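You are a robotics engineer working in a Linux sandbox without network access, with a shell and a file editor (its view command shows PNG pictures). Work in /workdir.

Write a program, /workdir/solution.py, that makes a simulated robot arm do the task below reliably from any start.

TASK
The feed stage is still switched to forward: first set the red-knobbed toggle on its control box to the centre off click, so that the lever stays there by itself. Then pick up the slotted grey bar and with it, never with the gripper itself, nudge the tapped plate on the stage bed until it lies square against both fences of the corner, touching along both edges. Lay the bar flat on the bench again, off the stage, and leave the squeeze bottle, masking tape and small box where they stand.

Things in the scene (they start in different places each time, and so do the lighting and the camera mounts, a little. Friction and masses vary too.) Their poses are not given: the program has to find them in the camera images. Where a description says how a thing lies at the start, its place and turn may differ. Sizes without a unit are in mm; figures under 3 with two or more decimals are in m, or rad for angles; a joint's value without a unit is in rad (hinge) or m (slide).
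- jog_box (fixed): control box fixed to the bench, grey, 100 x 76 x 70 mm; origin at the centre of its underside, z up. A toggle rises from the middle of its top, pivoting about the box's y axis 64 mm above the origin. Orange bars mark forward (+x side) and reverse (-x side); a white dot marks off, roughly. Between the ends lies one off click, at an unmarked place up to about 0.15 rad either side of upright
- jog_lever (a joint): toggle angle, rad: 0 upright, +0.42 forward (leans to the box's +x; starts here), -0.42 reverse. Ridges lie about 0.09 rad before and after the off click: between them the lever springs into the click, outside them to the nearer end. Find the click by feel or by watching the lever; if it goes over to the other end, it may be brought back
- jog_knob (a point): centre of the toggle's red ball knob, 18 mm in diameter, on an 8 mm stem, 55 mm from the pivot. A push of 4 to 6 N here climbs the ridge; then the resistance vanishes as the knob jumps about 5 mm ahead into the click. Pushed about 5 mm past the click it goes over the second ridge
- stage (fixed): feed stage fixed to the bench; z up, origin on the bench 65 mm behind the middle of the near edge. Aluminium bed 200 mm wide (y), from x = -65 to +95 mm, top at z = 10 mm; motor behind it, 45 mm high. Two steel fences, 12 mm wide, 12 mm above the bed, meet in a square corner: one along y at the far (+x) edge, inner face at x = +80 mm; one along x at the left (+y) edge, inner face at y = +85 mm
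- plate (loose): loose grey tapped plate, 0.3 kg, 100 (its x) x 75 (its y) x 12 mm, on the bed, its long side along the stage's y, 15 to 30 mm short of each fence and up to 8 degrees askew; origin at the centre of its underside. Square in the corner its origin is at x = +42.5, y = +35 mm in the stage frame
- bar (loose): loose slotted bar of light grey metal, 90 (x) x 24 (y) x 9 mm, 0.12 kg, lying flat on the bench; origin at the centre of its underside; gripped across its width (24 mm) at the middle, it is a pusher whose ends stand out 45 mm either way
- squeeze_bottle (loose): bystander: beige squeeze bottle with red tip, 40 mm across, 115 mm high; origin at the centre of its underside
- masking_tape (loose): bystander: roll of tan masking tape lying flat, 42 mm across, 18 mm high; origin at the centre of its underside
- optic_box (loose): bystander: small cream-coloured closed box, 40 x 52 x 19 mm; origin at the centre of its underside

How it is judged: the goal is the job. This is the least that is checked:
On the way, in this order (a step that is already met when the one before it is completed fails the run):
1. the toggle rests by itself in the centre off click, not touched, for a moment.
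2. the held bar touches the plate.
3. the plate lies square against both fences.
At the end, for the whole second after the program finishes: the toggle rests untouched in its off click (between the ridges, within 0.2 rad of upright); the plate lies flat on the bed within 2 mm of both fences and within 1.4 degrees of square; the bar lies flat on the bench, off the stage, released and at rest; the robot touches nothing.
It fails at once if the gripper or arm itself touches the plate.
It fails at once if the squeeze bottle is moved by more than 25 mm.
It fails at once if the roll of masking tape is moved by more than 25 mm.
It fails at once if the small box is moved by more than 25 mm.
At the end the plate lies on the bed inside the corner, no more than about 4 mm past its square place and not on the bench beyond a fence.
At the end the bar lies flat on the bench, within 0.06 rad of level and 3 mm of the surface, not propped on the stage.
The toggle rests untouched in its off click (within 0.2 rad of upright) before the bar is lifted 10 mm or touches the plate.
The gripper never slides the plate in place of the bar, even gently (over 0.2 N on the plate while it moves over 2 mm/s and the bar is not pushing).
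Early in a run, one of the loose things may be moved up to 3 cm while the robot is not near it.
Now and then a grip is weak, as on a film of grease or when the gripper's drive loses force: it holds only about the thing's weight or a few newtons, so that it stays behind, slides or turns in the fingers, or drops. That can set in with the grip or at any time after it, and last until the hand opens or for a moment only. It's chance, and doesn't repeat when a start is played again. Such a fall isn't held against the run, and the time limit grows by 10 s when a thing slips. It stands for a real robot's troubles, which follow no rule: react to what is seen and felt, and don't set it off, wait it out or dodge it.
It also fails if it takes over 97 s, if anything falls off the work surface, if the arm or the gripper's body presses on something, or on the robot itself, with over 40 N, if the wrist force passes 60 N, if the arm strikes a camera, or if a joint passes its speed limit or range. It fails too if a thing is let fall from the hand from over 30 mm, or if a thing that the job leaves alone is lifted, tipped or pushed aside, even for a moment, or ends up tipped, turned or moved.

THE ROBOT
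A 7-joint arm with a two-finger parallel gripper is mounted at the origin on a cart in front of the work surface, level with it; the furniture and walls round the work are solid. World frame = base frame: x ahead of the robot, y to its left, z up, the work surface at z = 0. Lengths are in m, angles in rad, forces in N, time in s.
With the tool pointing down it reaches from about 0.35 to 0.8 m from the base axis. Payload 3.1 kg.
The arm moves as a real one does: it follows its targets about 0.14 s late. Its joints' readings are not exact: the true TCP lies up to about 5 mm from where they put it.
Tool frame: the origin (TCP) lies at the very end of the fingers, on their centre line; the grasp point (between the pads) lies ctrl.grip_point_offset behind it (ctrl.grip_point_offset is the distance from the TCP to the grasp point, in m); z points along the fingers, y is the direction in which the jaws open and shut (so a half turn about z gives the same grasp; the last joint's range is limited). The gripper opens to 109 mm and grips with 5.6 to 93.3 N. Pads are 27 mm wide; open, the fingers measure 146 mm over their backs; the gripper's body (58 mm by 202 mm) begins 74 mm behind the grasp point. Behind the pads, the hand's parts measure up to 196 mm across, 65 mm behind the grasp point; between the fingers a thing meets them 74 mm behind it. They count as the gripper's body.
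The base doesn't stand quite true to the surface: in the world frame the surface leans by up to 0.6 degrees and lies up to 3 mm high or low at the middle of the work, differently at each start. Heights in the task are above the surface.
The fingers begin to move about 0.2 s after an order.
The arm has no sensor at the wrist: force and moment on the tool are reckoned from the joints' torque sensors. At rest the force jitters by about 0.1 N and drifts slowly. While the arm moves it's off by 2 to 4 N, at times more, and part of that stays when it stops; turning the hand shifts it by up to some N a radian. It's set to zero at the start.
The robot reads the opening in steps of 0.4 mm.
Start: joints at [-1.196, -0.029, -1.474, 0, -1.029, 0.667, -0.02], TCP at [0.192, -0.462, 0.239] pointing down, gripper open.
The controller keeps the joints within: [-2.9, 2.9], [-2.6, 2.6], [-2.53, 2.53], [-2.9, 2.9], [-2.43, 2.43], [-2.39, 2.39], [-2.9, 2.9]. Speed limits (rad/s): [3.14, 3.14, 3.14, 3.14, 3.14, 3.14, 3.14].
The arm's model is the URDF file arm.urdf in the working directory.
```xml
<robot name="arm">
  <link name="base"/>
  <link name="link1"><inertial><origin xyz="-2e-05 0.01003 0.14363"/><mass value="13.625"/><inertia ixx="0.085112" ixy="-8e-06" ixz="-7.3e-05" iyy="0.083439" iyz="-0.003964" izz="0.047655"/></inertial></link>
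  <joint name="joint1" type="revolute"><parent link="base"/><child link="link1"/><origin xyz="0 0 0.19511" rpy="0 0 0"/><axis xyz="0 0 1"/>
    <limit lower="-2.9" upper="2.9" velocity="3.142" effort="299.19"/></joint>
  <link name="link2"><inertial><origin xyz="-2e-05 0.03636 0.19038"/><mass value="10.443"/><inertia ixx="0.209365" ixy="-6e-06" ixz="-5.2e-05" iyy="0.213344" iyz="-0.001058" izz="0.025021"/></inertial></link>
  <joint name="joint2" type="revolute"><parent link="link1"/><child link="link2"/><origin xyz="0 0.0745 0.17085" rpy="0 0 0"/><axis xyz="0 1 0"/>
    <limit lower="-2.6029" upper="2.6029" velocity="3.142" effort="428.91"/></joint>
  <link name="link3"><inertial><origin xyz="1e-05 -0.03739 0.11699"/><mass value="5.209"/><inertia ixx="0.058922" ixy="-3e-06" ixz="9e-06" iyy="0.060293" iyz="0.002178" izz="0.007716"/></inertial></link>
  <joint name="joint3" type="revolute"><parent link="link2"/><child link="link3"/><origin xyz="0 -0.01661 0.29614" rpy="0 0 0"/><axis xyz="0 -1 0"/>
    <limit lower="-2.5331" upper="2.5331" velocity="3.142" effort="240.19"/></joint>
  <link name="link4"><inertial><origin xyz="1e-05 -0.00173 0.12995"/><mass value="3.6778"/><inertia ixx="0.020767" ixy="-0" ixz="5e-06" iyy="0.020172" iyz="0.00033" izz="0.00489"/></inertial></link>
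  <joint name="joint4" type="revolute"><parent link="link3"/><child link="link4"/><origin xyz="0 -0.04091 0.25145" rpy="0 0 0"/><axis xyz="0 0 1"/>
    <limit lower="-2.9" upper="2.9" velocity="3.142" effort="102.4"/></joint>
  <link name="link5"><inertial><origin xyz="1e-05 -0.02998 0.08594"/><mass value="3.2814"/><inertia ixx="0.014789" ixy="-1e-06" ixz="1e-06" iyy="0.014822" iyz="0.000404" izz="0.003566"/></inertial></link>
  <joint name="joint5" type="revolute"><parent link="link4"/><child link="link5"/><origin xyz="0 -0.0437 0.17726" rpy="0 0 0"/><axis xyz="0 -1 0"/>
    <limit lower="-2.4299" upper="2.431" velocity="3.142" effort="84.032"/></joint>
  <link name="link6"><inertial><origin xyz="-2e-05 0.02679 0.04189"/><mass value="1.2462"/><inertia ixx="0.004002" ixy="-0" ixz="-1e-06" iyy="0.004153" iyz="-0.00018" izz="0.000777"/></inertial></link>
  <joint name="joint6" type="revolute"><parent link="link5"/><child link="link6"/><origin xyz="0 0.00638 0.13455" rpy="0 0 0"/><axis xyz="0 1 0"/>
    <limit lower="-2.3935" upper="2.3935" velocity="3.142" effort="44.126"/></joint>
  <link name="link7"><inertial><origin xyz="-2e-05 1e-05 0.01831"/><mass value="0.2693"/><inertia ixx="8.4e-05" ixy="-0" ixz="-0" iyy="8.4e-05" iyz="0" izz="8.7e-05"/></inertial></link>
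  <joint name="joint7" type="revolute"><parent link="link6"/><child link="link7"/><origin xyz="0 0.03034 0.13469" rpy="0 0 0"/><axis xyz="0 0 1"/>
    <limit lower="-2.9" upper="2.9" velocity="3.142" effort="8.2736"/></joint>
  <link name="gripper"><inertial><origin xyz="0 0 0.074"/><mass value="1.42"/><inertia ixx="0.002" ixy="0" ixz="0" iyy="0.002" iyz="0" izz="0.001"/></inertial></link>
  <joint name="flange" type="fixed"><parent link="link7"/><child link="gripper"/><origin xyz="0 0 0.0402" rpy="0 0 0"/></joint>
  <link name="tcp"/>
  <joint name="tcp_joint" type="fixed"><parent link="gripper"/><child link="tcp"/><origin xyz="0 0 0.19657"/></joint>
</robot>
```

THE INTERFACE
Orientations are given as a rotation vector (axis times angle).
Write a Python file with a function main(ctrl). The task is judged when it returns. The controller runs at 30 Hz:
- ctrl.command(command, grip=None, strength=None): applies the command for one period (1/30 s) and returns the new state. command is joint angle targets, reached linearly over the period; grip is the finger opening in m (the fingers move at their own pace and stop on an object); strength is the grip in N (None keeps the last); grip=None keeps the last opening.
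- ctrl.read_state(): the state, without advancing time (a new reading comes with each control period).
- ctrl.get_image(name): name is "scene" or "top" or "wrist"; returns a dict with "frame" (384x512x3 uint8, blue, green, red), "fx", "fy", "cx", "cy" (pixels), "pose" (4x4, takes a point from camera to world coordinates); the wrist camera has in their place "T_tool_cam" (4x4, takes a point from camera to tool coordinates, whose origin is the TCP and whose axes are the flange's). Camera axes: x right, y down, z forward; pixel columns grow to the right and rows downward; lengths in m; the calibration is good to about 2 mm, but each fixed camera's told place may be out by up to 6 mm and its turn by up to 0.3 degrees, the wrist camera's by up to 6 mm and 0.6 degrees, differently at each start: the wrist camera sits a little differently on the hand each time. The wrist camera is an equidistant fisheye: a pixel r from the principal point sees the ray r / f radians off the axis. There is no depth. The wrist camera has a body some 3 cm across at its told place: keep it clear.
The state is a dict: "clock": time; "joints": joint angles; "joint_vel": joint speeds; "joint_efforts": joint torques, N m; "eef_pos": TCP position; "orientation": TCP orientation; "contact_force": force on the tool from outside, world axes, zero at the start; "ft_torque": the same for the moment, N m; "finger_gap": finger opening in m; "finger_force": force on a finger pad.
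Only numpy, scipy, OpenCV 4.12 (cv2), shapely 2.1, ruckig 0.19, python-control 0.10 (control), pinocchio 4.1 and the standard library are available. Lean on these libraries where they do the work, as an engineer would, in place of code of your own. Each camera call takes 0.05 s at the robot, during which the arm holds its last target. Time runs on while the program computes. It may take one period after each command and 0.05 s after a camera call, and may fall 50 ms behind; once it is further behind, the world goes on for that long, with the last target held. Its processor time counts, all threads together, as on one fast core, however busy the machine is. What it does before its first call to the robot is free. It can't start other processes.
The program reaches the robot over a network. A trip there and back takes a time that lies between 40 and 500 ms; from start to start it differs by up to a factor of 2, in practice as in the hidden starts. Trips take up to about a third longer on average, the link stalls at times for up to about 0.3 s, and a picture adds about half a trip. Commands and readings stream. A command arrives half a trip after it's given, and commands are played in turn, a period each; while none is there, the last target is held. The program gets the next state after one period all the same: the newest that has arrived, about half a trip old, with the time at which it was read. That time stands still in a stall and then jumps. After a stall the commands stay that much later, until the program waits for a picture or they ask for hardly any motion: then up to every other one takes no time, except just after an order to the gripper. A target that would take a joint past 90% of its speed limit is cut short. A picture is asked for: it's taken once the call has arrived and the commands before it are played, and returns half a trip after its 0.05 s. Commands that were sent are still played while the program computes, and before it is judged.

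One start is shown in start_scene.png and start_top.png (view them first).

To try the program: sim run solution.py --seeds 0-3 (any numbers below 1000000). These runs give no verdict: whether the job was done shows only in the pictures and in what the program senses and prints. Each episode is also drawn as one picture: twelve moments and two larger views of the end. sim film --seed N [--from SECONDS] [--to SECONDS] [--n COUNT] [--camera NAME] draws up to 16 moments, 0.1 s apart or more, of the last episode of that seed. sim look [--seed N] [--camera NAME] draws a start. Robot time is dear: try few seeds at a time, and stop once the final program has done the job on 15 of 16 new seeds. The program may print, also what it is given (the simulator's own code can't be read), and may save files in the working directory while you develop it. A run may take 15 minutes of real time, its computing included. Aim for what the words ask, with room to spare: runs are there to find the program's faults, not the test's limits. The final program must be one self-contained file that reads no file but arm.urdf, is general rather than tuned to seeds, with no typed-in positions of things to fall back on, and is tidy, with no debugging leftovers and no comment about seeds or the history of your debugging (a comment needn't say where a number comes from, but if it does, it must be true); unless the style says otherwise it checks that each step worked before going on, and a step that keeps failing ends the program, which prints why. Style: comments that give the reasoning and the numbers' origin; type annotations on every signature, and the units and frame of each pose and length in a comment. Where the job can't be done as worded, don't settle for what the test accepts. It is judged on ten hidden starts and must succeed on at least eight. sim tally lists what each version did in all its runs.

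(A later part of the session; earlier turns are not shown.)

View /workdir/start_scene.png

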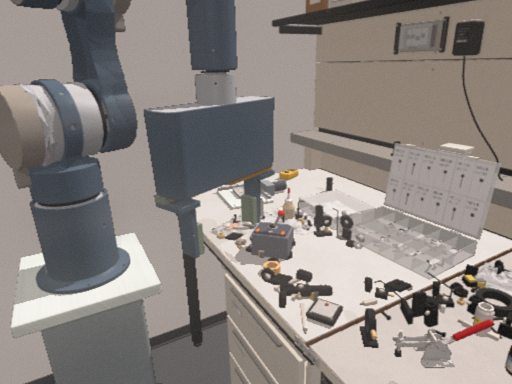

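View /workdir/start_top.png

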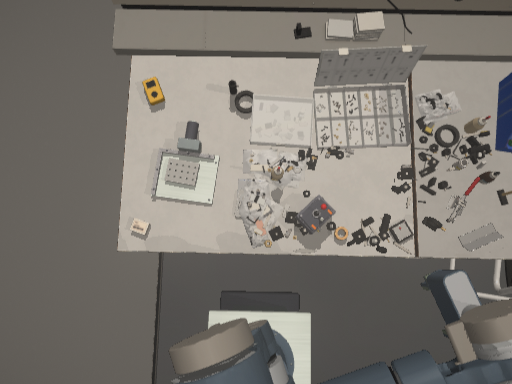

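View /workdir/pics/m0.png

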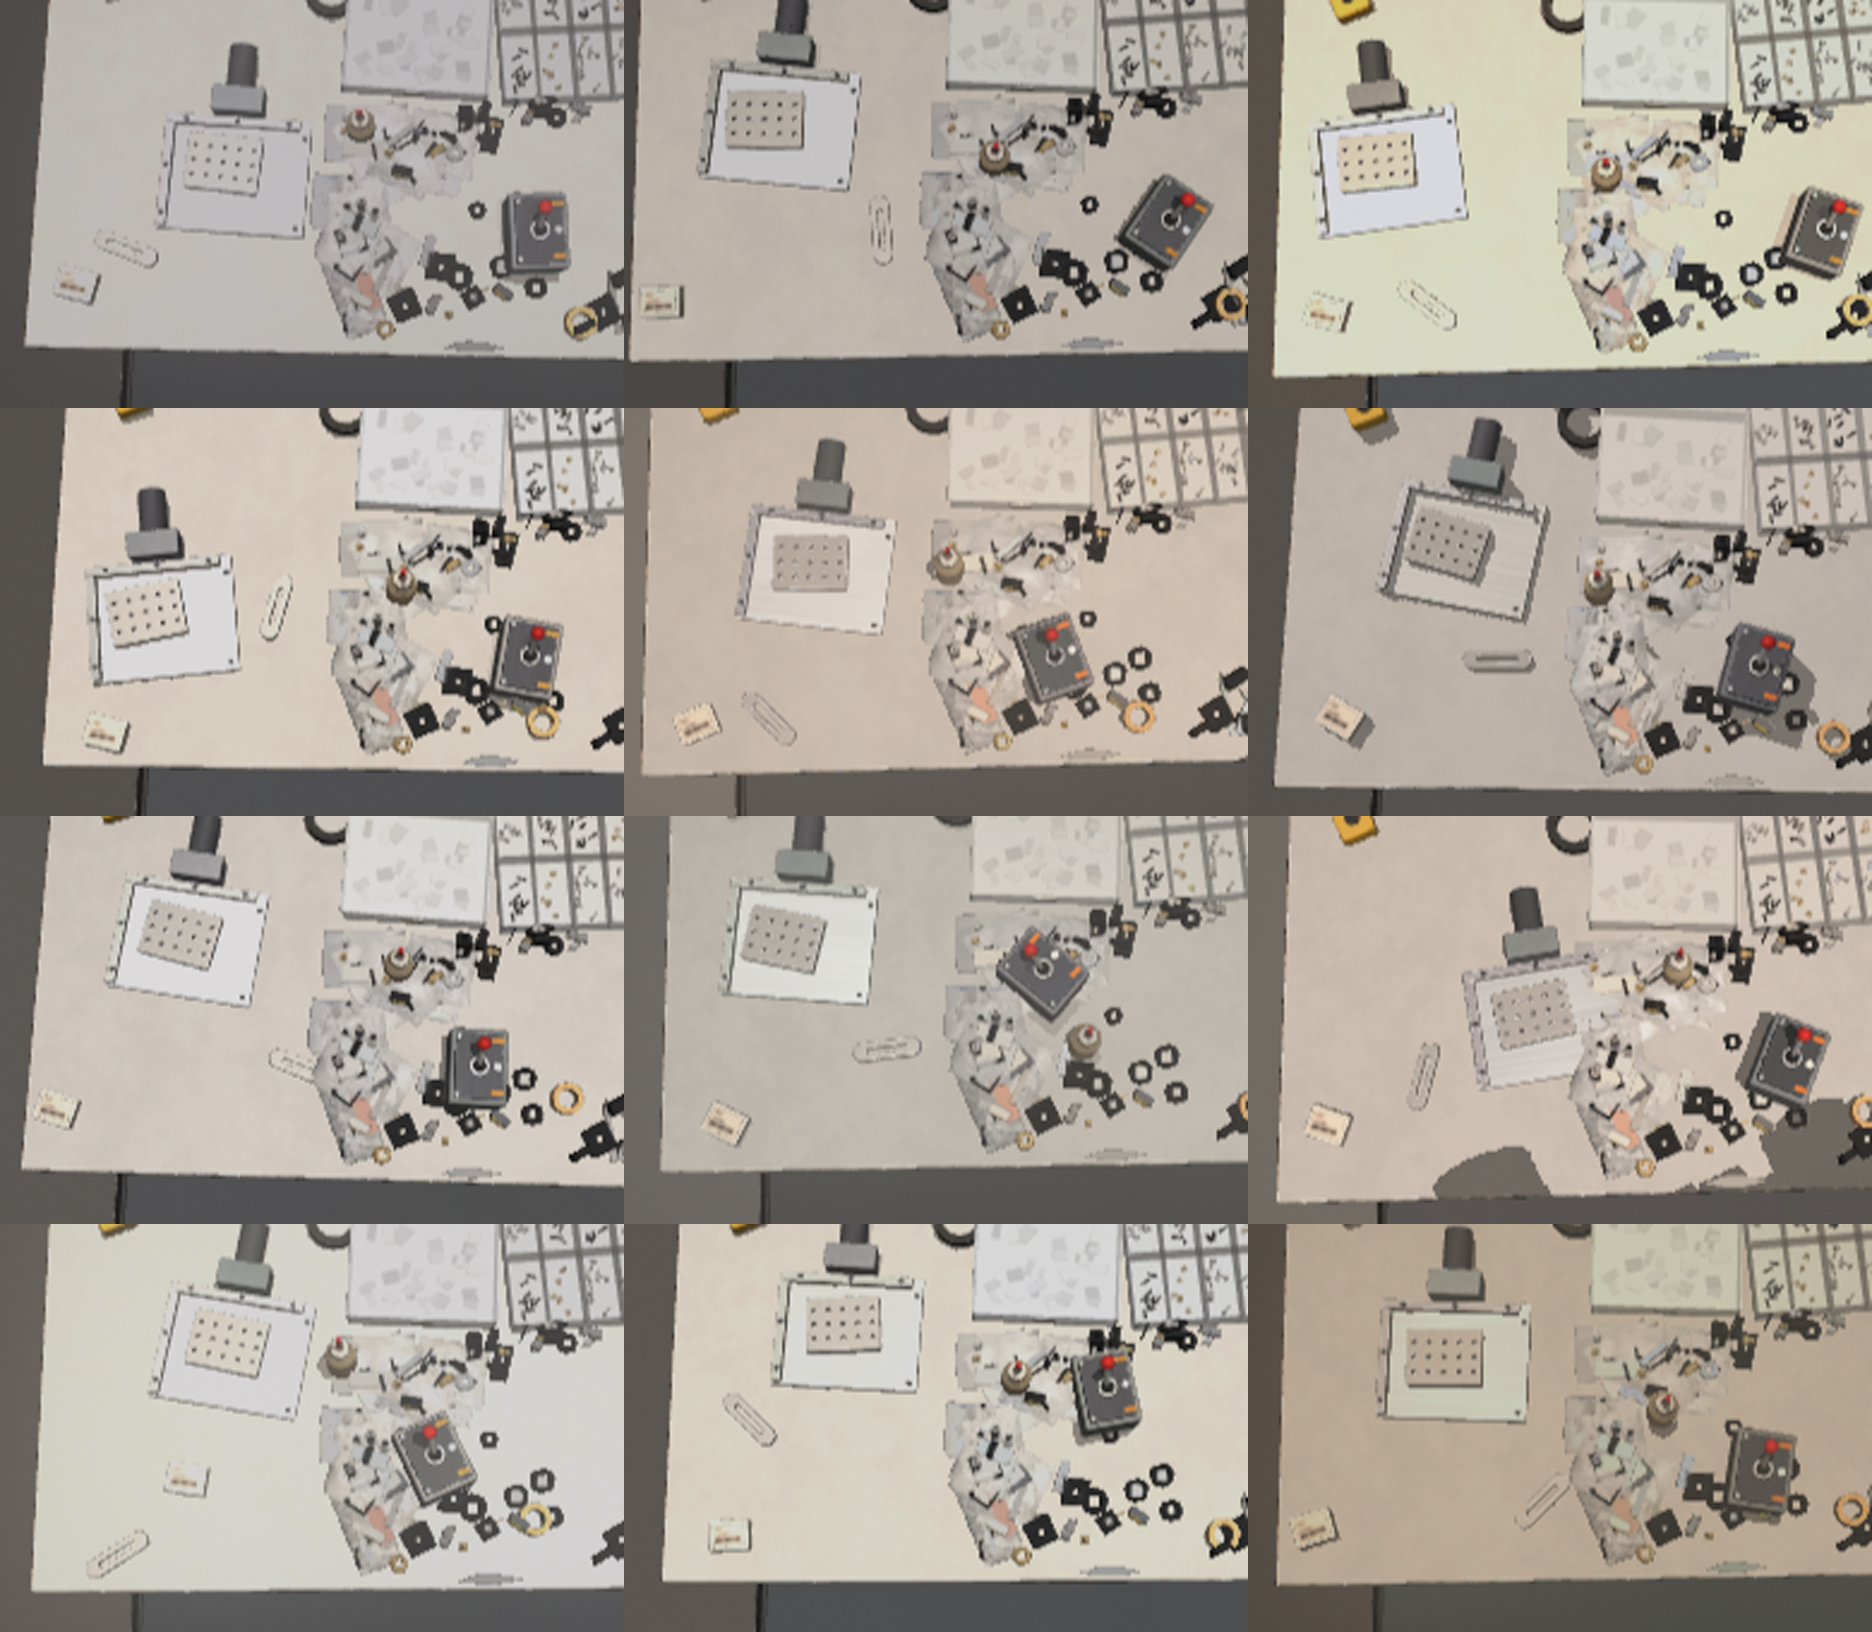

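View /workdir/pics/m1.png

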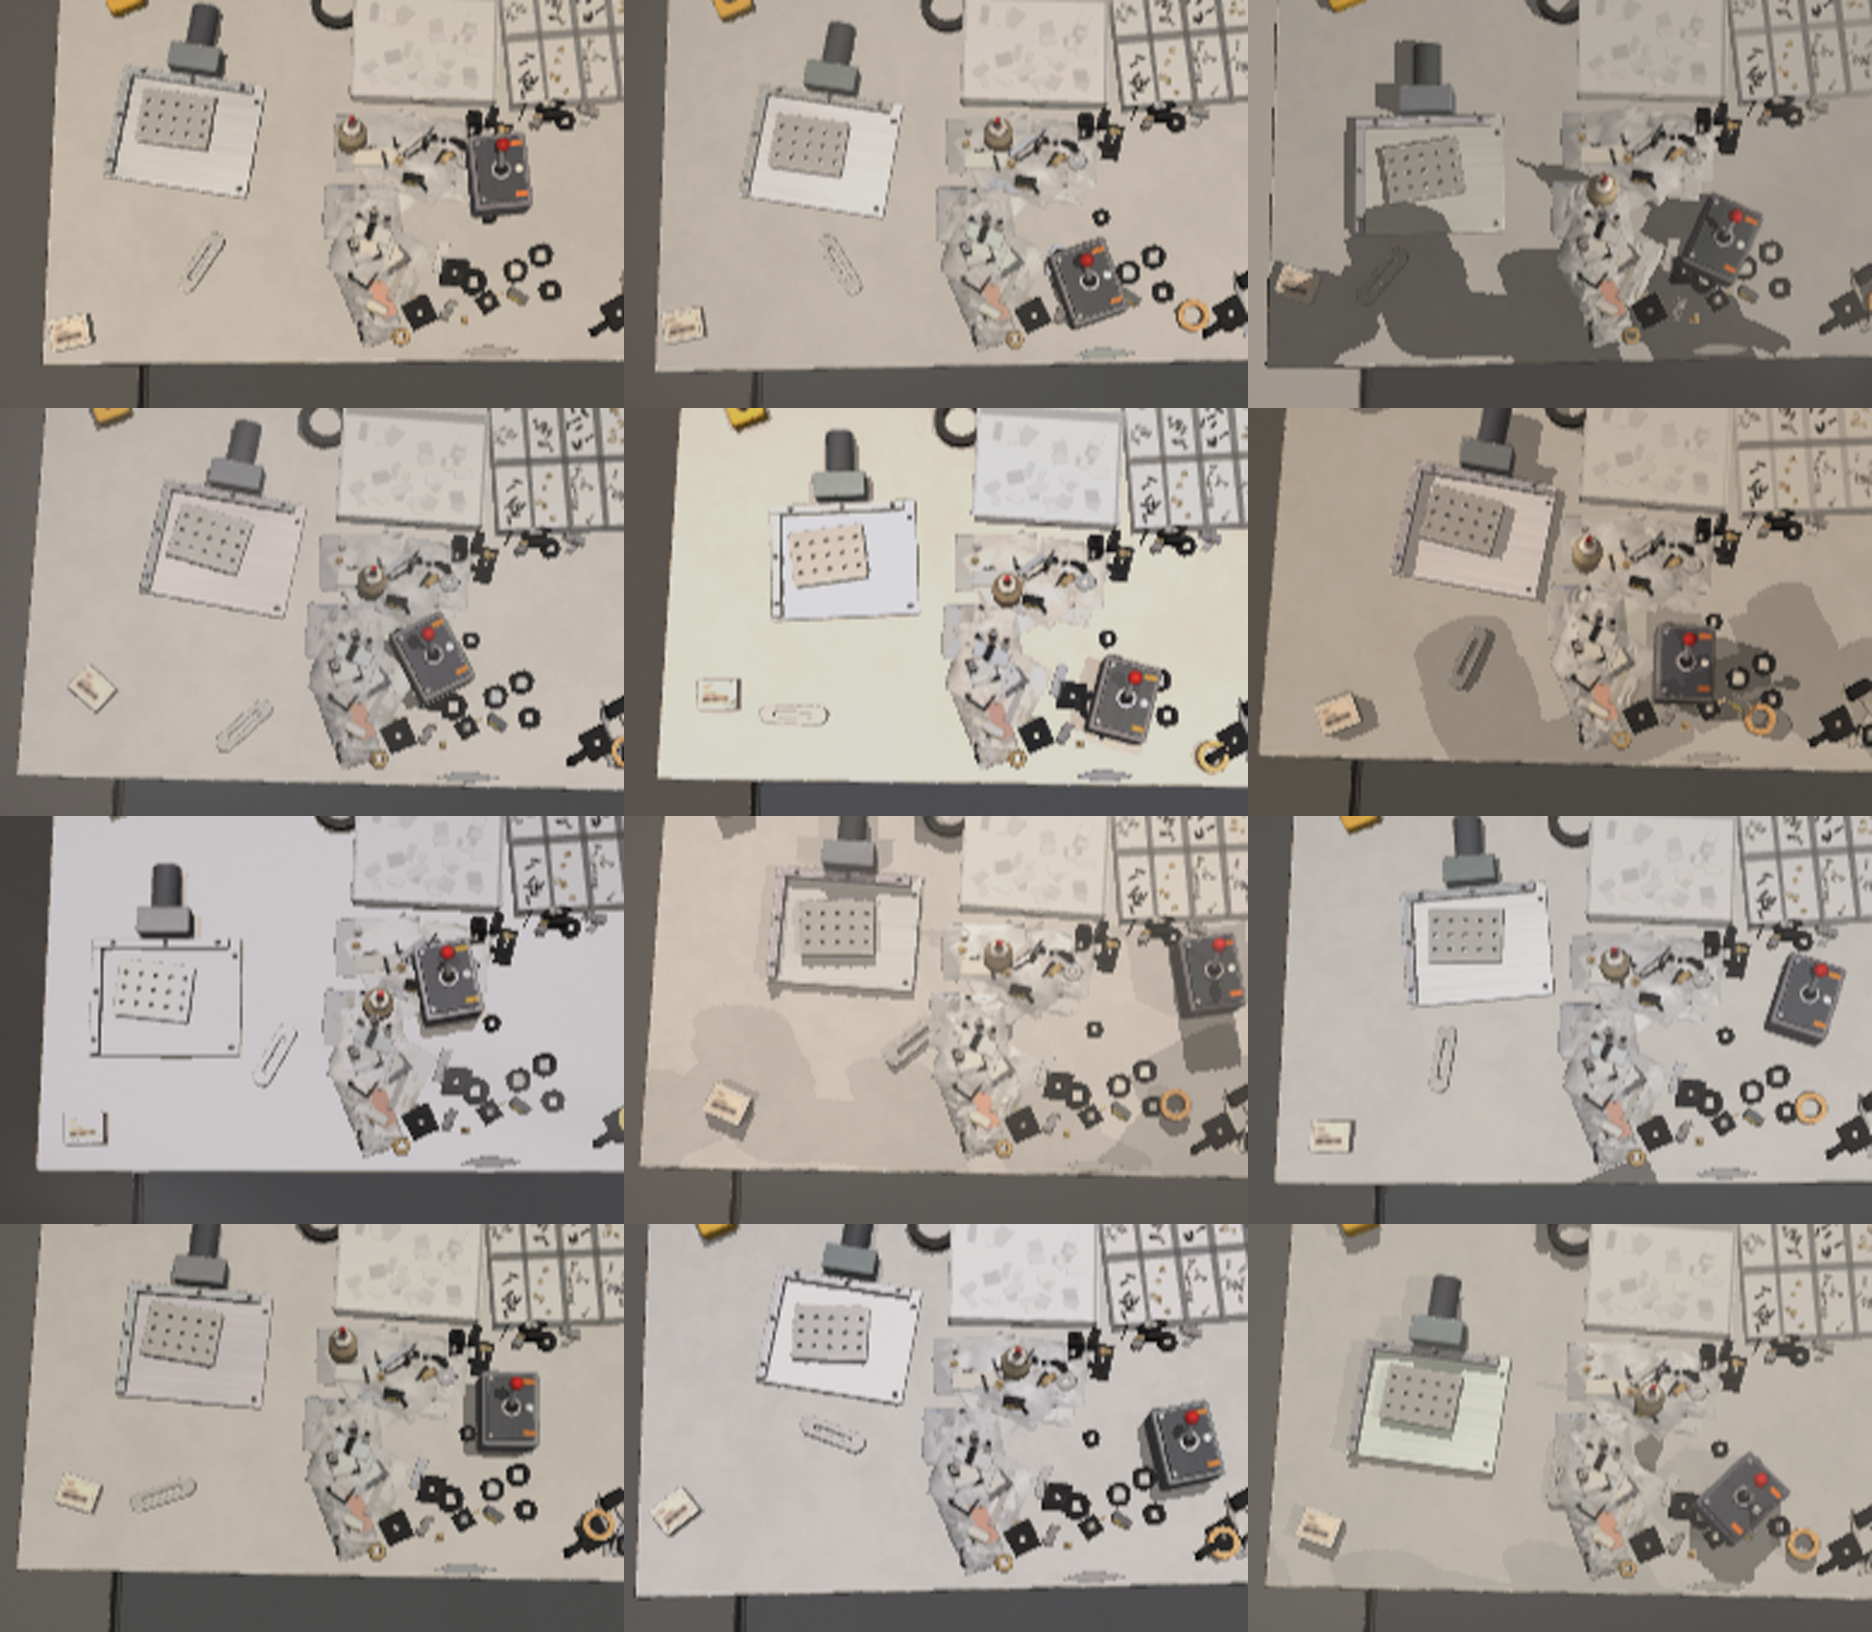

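```bash
cd /workdir; mkdir -p data dev; cat > dev/probe0.py <<'E'
import numpy as np, pickle, time
def main(ctrl):
    np.set_printoptions(precision=4,suppress=True)
    s=ctrl.read_state(); print(s); print(ctrl.grip_point_offset, [a for a in dir(ctrl) if not a.startswith('_')])
    out={}
    for n in ('top','scene','wrist'):
        im=ctrl.get_image(n); out[n]=im
        print(n,{k:v for k,v in im.items() if k!='frame'}, ctrl.read_state()['clock'])
    q=np.array(s['joints'])
    t=[]
    for i in range(30): 
        s=ctrl.command(q,grip=0.0); t.append((round(s['clock'],3),round(s['finger_gap'],4)))
    print(t)
    for i in range(20): s=ctrl.command(q)
    print(s)
    out['closed']=ctrl.get_image('wrist')
    pickle.dump(out,open('data/p0.pkl','wb'))
E
sim run dev/probe0.py --seeds 0; ls data
```

```text
seed 0: ran (3.66 s)
  peaks (forces smoothed over 0.04 s; joint_speed as a share of its limit): {'wrist_N': 0.87, 'joint_speed': 0.01}
  printed:
    {'clock': 0.0, 'joints': array([-1.196 , -0.0218, -1.4746,  0.0014, -1.0319,  0.6673, -0.02  ]), 'joint_vel': array([-0.0009, -0.0006, -0.0007,  0.0002,  0.0006,  0.0012,  0.0002]), 'joint_efforts': array([ -0.1627, -48.9644,  53.0786,  -2.6045,   3.8761,  -0.1416,
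             0.0132]), 'eef_pos': array([ 0.1921, -0.4591,  0.2345]), 'orientation': array([-1.7381, -2.6077, -0.0111]), 'contact_force': array([0., 0., 0.]), 'ft_torque': array([-0.0033, -0.0022, -0.005 ]), 'finger_force': 0.0, 'finger_gap': 0.109495}
    0.0115 ['Unreachable', 'command', 'get_image', 'grip_point_offset', 'read_state']
    top {'fx': 438.4528426859615, 'fy': 438.4528426859615, 'cx': 258.46400614025674, 'cy': 188.0716230353624, 'pose': array([[ 0.0026, -0.9851,  0.1717,  0.3009],
           [-1.    , -0.002 ,  0.0037,  0.0324],
           [-0.0033, -0.1717, -0.9851,  1.3917],
           [ 0.    ,  0.    ,  0.    ,  1.    ]])} 0.1333
    scene {'fx': 357.49134052310325, 'fy': 357.49134052310325, 'cx': 262.09016892232927, 'cy': 193.71670994872645, 'pose': array([[ 0.8795, -0.1841,  0.4388,  0.0155],
           [-0.4747, -0.275 ,  0.8361, -0.9192],
           [-0.0332, -0.9437, -0.3293,  0.4629],
           [ 0.    ,  0.    ,  0.    ,  1.    ]])} 0.3
    wrist {'fx': 297.3186396354542, 'fy': 297.3186396354542, 'cx': 252.74222902578853, 'cy': 191.8040737155543, 'T_tool_cam': array([[ 0.0005,  0.9627,  0.2704, -0.0792],
           [-1.    ,  0.0005, -0.0002,  0.0083],
           [-0.0003, -0.2704,  0.9627, -0.1775],
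           [ 0.    ,  0.    ,  0.    ,  1.    ]])} 0.4667
    [(0.5, 0.1095), (0.542, 0.1095), (0.575, 0.1095), (0.6, 0.1095), (0.642, 0.1095), (0.675, 0.1095), (0.7, 0.1095), (0.733, 0.1095), (0.767, 0.1088), (0.808, 0.1038), (0.842, 0.0984), (0.867, 0.0937), (0.908, 0.0858), (0.933, 0.0808), (0.975, 0.0725), (1.008, 0.0661), (1.042, 0.0592), (1.067, 0.0542), (1.1, 0.0474), (1.133, 0.0406), (1.175, 0.0323), (1.208, 0.0255), (1.242, 0.0187), (1.275, 0.0122), (1.308, 0.0061), (1.333, 0.0036), (1.367, 0.0018), (1.408, 0.0007), (1.433, 0.0004), (1.475, 0.0004)]
    {'clock': 2.1333, 'joints': array([-1.196 , -0.0218, -1.4743,  0.0014, -1.0319,  0.6673, -0.02  ]), 'joint_vel': array([ 0.0007,  0.0001,  0.0014, -0.0002, -0.0012,  0.0003,  0.0011]), 'joint_efforts': array([ -1.0742, -54.5768,  47.3206,  -1.9871,   5.0698,   0.1028,
            -0.0088]), 'eef_pos': array([ 0.1921, -0.4592,  0.2346]), 'orientation': array([-1.7382, -2.6078, -0.0109]), 'contact_force': array([ 1.3728,  0.1589, -0.0321]), 'ft_torque': array([ 0.0175, -0.2338,  0.0119]), 'finger_force': 0.0, 'finger_gap': 0.000359}
seed 0 drawn, picture: /workdir/pics/film_1_0.png
1 run
p0.pkl
```

```bash
cd /workdir; cat > dev/base.py <<'E'
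import numpy as np, pinocchio as pin, cv2, pickle
RATE=30.
model=pin.buildModelFromUrdf('arm.urdf'); data=model.createData(); FID=model.getFrameId('tcp')
def fk(q):
    pin.framesForwardKinematics(model,data,np.asarray(q,float)); return data.oMf[FID].homogeneous.copy()
def down(h):
    c,s=np.cos(h),np.sin(h); return np.array([[-c,-s,0],[-s,c,0],[0,0,-1.]])
def ik(p,h,q,rest):
    q=q.copy(); R=down(h)
    for i in range(50):
        T=fk(q); e=np.r_[p-T[:3,3],pin.log3(R@T[:3,:3].T)]
        J=pin.computeFrameJacobian(model,data,q,FID,pin.LOCAL_WORLD_ALIGNED)
        J=np.vstack([J,[0,0,0,1,0,0,0]]); e=np.r_[e,-q[3]]
        Ji=np.linalg.pinv(J,1e-6)
        q+=Ji@e
        if np.abs(e).max()<1e-6:break
    return q
class Arm:
    def __init__(s,ctrl):
        s.c=ctrl; s.st=ctrl.read_state(); s.q=np.array(s.st['joints']); s.rest=s.q.copy(); T=fk(s.q); s.p=T[:3,3]; s.h=np.arctan2(-T[1,0],-T[0,0]); s.log=[]; s.ims=[]
    def step(s,p,h,**k):
        s.q=ik(p,h,s.q,s.rest); s.p=np.array(p); s.h=h; s.st=s.c.command(s.q,**k); s.log.append((s.p.copy(),h,s.st))
    def move(s,p,h,T,**k):
        p0,h0=s.p.copy(),s.h; n=int(T*RATE)
        for i in range(1,n+1):
            u=i/n; u=u**3*(10-15*u+6*u*u); s.step(p0+(np.array(p)-p0)*u,h0+(h-h0)*u,**k)
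    def hold(s,T,**k):
        for i in range(int(T*RATE)): s.step(s.p,s.h,**k)
    def shot(s,tag,cam='wrist'):
        im=s.c.get_image(cam); im['st']=s.c.read_state(); im['tag']=tag; s.ims.append(im); return im
E
cat > dev/t.py <<'E'
import sys; sys.path.insert(0,'dev')
from base import *
np.set_printoptions(precision=4,suppress=True)
d=pickle.load(open('data/p0.pkl','rb')); t=d['top']
def bp(u,v,z):
    r=t['pose'][:3,:3]@np.array([(u-t['cx'])/t['fx'],(v-t['cy'])/t['fy'],1]); o=t['pose'][:3,3]; return o+r*(z-o[2])/r[2]
print('knob',bp(342.4,168.8,.114),'box',bp(336,178.8,.07),'plate',bp(199.2,169.2,.022),'bar',bp(184.4,224.8,.009),'bottle',bp(263.6,176,.11))
for u,v in ((125,253),(136,57),(415,255),(415,58),(115,30)): print(bp(u,v,0))
q=np.array([-1.196, -0.029, -1.474, 0, -1.029, 0.667, -0.02])
for p in ([.4,-.3,.25],[.5,-.2,.11],[.35,0.2,0],[.6,.3,0.02],[.75,.3,0.02],[.7,.4,0.2]):
    q=ik(np.array(p),0,q,q); print(p,q,fk(q)[:3,3])
E
python dev/t.py
```

```text
knob [ 0.5824 -0.2127  0.114 ] box [ 0.5606 -0.2006  0.07  ] plate [0.6005 0.2271 0.022 ] bar [0.4237 0.271  0.009 ] bottle [0.5608 0.0219 0.11  ]
[0.3354 0.4566 0.    ]
[0.9953 0.4554 0.    ]
[ 0.3315 -0.4537  0.    ]
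[ 0.9925 -0.4924  0.    ]
[1.0947 0.5328 0.    ]
[0.4, -0.3, 0.25] [-0.6635 -0.0314 -1.4532 -0.     -1.0337  0.686  -0.6635] [ 0.4  -0.3   0.25]
[0.5, -0.2, 0.11] [-0.3991  0.1561 -1.5573  0.     -0.8982  0.53   -0.3991] [ 0.5  -0.2   0.11]
[0.35, 0.2, 0] [ 0.4943 -0.1353 -2.0921  0.     -0.8377  0.3471  0.4943] [ 0.35  0.2  -0.  ]
[0.6, 0.3, 0.02] [ 0.4487  0.6026 -1.2509 -0.     -0.5433  0.7449  0.4487] [0.6  0.3  0.02]
[0.75, 0.3, 0.02] [ 0.3681  1.0955 -0.5818  0.     -0.393   1.0713  0.3681] [0.75 0.3  0.02]
[0.7, 0.4, 0.2] [ 0.5067  1.0355 -0.3369  0.     -0.4237  1.3455  0.5067] [0.7 0.4 0.2]
```

```bash
cd /workdir; cat > dev/probe1.py <<'E'
import sys
E
cp dev/base.py dev/probe1.py; cat >> dev/probe1.py <<'E'
def main(ctrl):
    a=Arm(ctrl); a.shot('top','top'); a.shot('w0')
    knob=np.array([.5824,-.2127,.114]); hb=np.radians(-30+90)
    a.move([knob[0],knob[1],.24],hb,2.5); a.hold(.4); a.shot('box24open')
    a.move([knob[0],knob[1],.16],hb,1,grip=.045); a.hold(.5); a.shot('box16')
    a.move([.56,-.2,.22],hb,.8)
    a.move([.56,.227,.2],0,2.0,grip=.109); a.hold(.4); a.shot('st20')
    a.move([.56,.227,.1],0,1.0); a.hold(.4); a.shot('st10')
    a.move([.56,.227,.05],0,1.0); a.hold(.4); a.shot('st05')
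    a.move([.60,.187,.05],np.pi/2,1.5); a.hold(.4); a.shot('st05b')
    a.move([.4237,.271,.12],np.radians(80),1.5); a.hold(.4); a.shot('bar12')
    a.move([.4237,.271,.05],np.radians(80),1.0,grip=.06); a.hold(.5); a.shot('bar05')
    a.move([.4237,.271,.012],np.radians(80),1.0); a.hold(.5); a.shot('bar01')
    f0=a.st['contact_force'][2]
    for i in range(150):
        a.step(a.p-[0,0,.005/30],a.h)
        if a.st['contact_force'][2]-f0>10: break
    a.hold(.6); a.shot('touch')
    a.move(a.p+[0,0,.003],a.h,.5); a.hold(1.2,grip=0.,strength=20); a.shot('grip')
    a.move(a.p+[0,0,.03],a.h,.8); a.hold(.5); a.shot('lift')
    a.move([.5,.227,.035],0,1.5); a.hold(.5); a.shot('held')
    pickle.dump((a.log,a.ims),open('data/p1.pkl','wb'))
E
sim run dev/probe1.py --seeds 0; python -c "
import pickle,cv2,numpy as np
log,ims=pickle.load(open('data/p1.pkl','rb'))
fr=[cv2.putText(i['frame'].copy(),i['tag'],(10,370),0,1,(0,255,255),2) for i in ims[2:]]
cv2.imwrite('pics/m.png',np.vstack([np.hstack(fr[i:i+3]) for i in (0,3,6,9)]))"
```

View /workdir/pics/m.png

```text
seed 0: ran (28.51 s)
  peaks (forces smoothed over 0.04 s; joint_speed as a share of its limit): {'wrist_N': 19.98, 'joint_speed': 0.76}
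seed 0 drawn, picture: /workdir/pics/film_2_0.png
1 run
```

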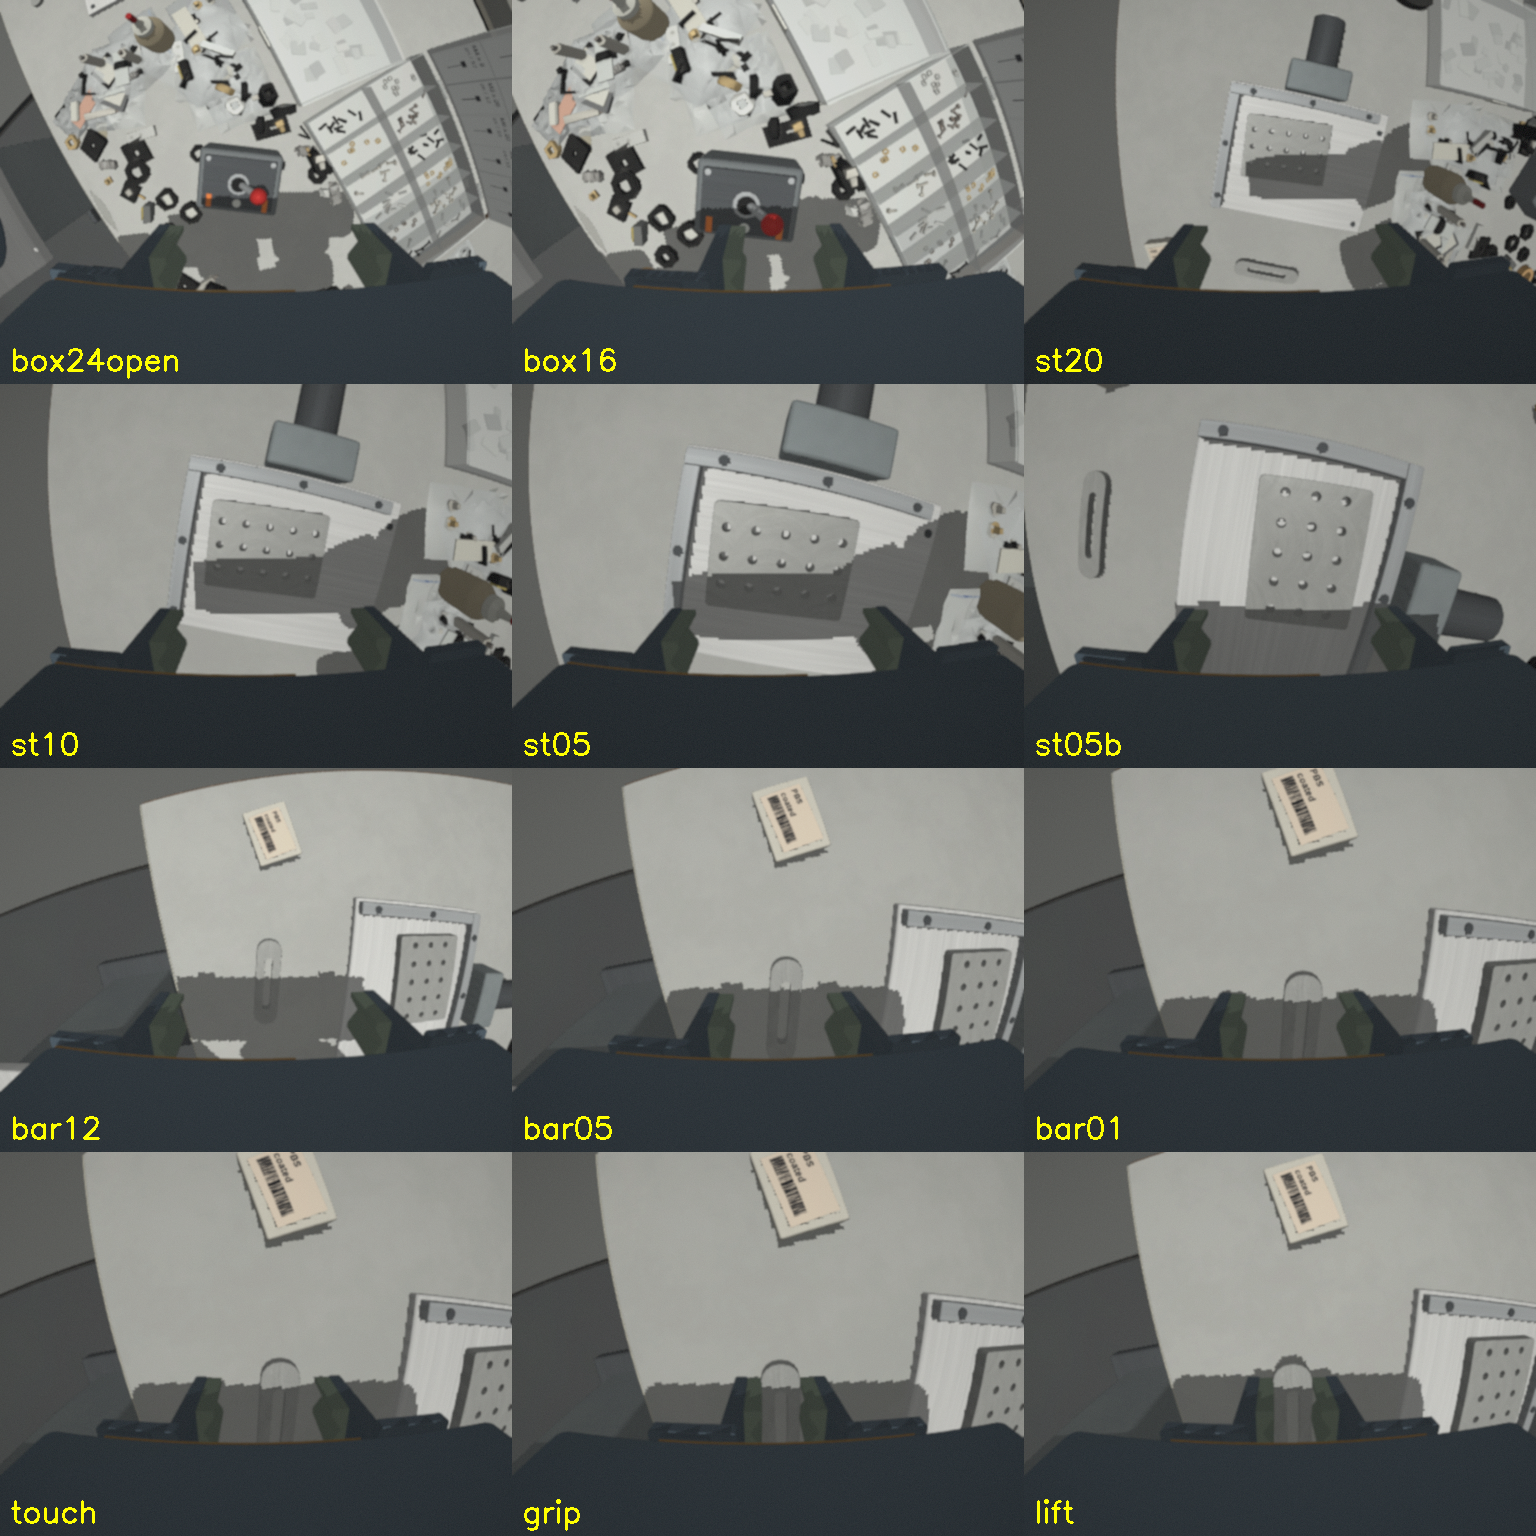

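```bash
cd /workdir; cat > dev/t.py <<'E'
import sys; sys.path.insert(0,'dev')
from base import *
import matplotlib; matplotlib.use('Agg'); import matplotlib.pyplot as plt
log,ims=pickle.load(open('data/p1.pkl','rb'))
t=np.array([l[2]['clock'] for l in log]); F=np.array([l[2]['contact_force'] for l in log]); P=np.array([l[2]['eef_pos'] for l in log]); C=np.array([l[0] for l in log])
f,a=plt.subplots(4,1,figsize=(16,14)); a[0].plot(t,F); a[0].grid(); a[1].plot(t,(P-C)*1e3); a[1].set_ylim(-3,3); a[1].grid()
m=(t>17.5)&(t<25); a[2].plot(t[m],P[m,2]*1e3,t[m],C[m,2]*1e3,t[m],F[m,2],'.-'); a[2].grid(); a[3].plot(t,[l[2]['finger_gap']*1e3 for l in log],t,[l[2]['finger_force'] for l in log]); a[3].grid(); plt.tight_layout(); plt.savefig('pics/p.png')
D={i['tag']:i for i in ims}
g=lambda n:(np.clip(cv2.resize(D[n]['frame'][170:310,130:410],None,fx=3.2,fy=3.2,interpolation=cv2.INTER_CUBIC)/200.,0,1)**.6*255).astype(np.uint8)
cv2.imwrite('pics/m.png',np.vstack([np.hstack([g('st20'),g('box16')]),np.hstack([g('bar05'),g('grip')]),np.hstack([g('lift'),g('held')])]))
print(log[-1][2])
E
python dev/t.py
```

View /workdir/pics/m.png

View /workdir/pics/p.png

```text
{'clock': 26.8667, 'joints': array([ 4.08279653e-01,  1.75975415e-01, -1.77909138e+00,  1.36670525e-05,
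       -3.52266444e-01,  8.34461152e-01,  4.07924989e-01]), 'joint_vel': array([-1.04699637e-03,  1.78918646e-05, -6.20558481e-04,  4.51890697e-04,
        1.71318697e-03,  3.06287405e-04,  3.02095877e-04]), 'joint_efforts': array([ -4.12230396, -59.00974546,  60.28149437,  -3.1892278 ,
        11.98592789,  -3.69607871,  -0.34228269]), 'eef_pos': array([0.4998012 , 0.22710908, 0.03496955]), 'orientation': array([ 5.49026119e-04, -3.14140240e+00,  1.07488424e-04]), 'contact_force': array([-11.95720889,  -5.29109426,  -2.99509425]), 'ft_torque': array([-0.80055071,  1.9820013 , -0.49241774]), 'finger_force': 19.569991528987885, 'finger_gap': 0.024053}
```

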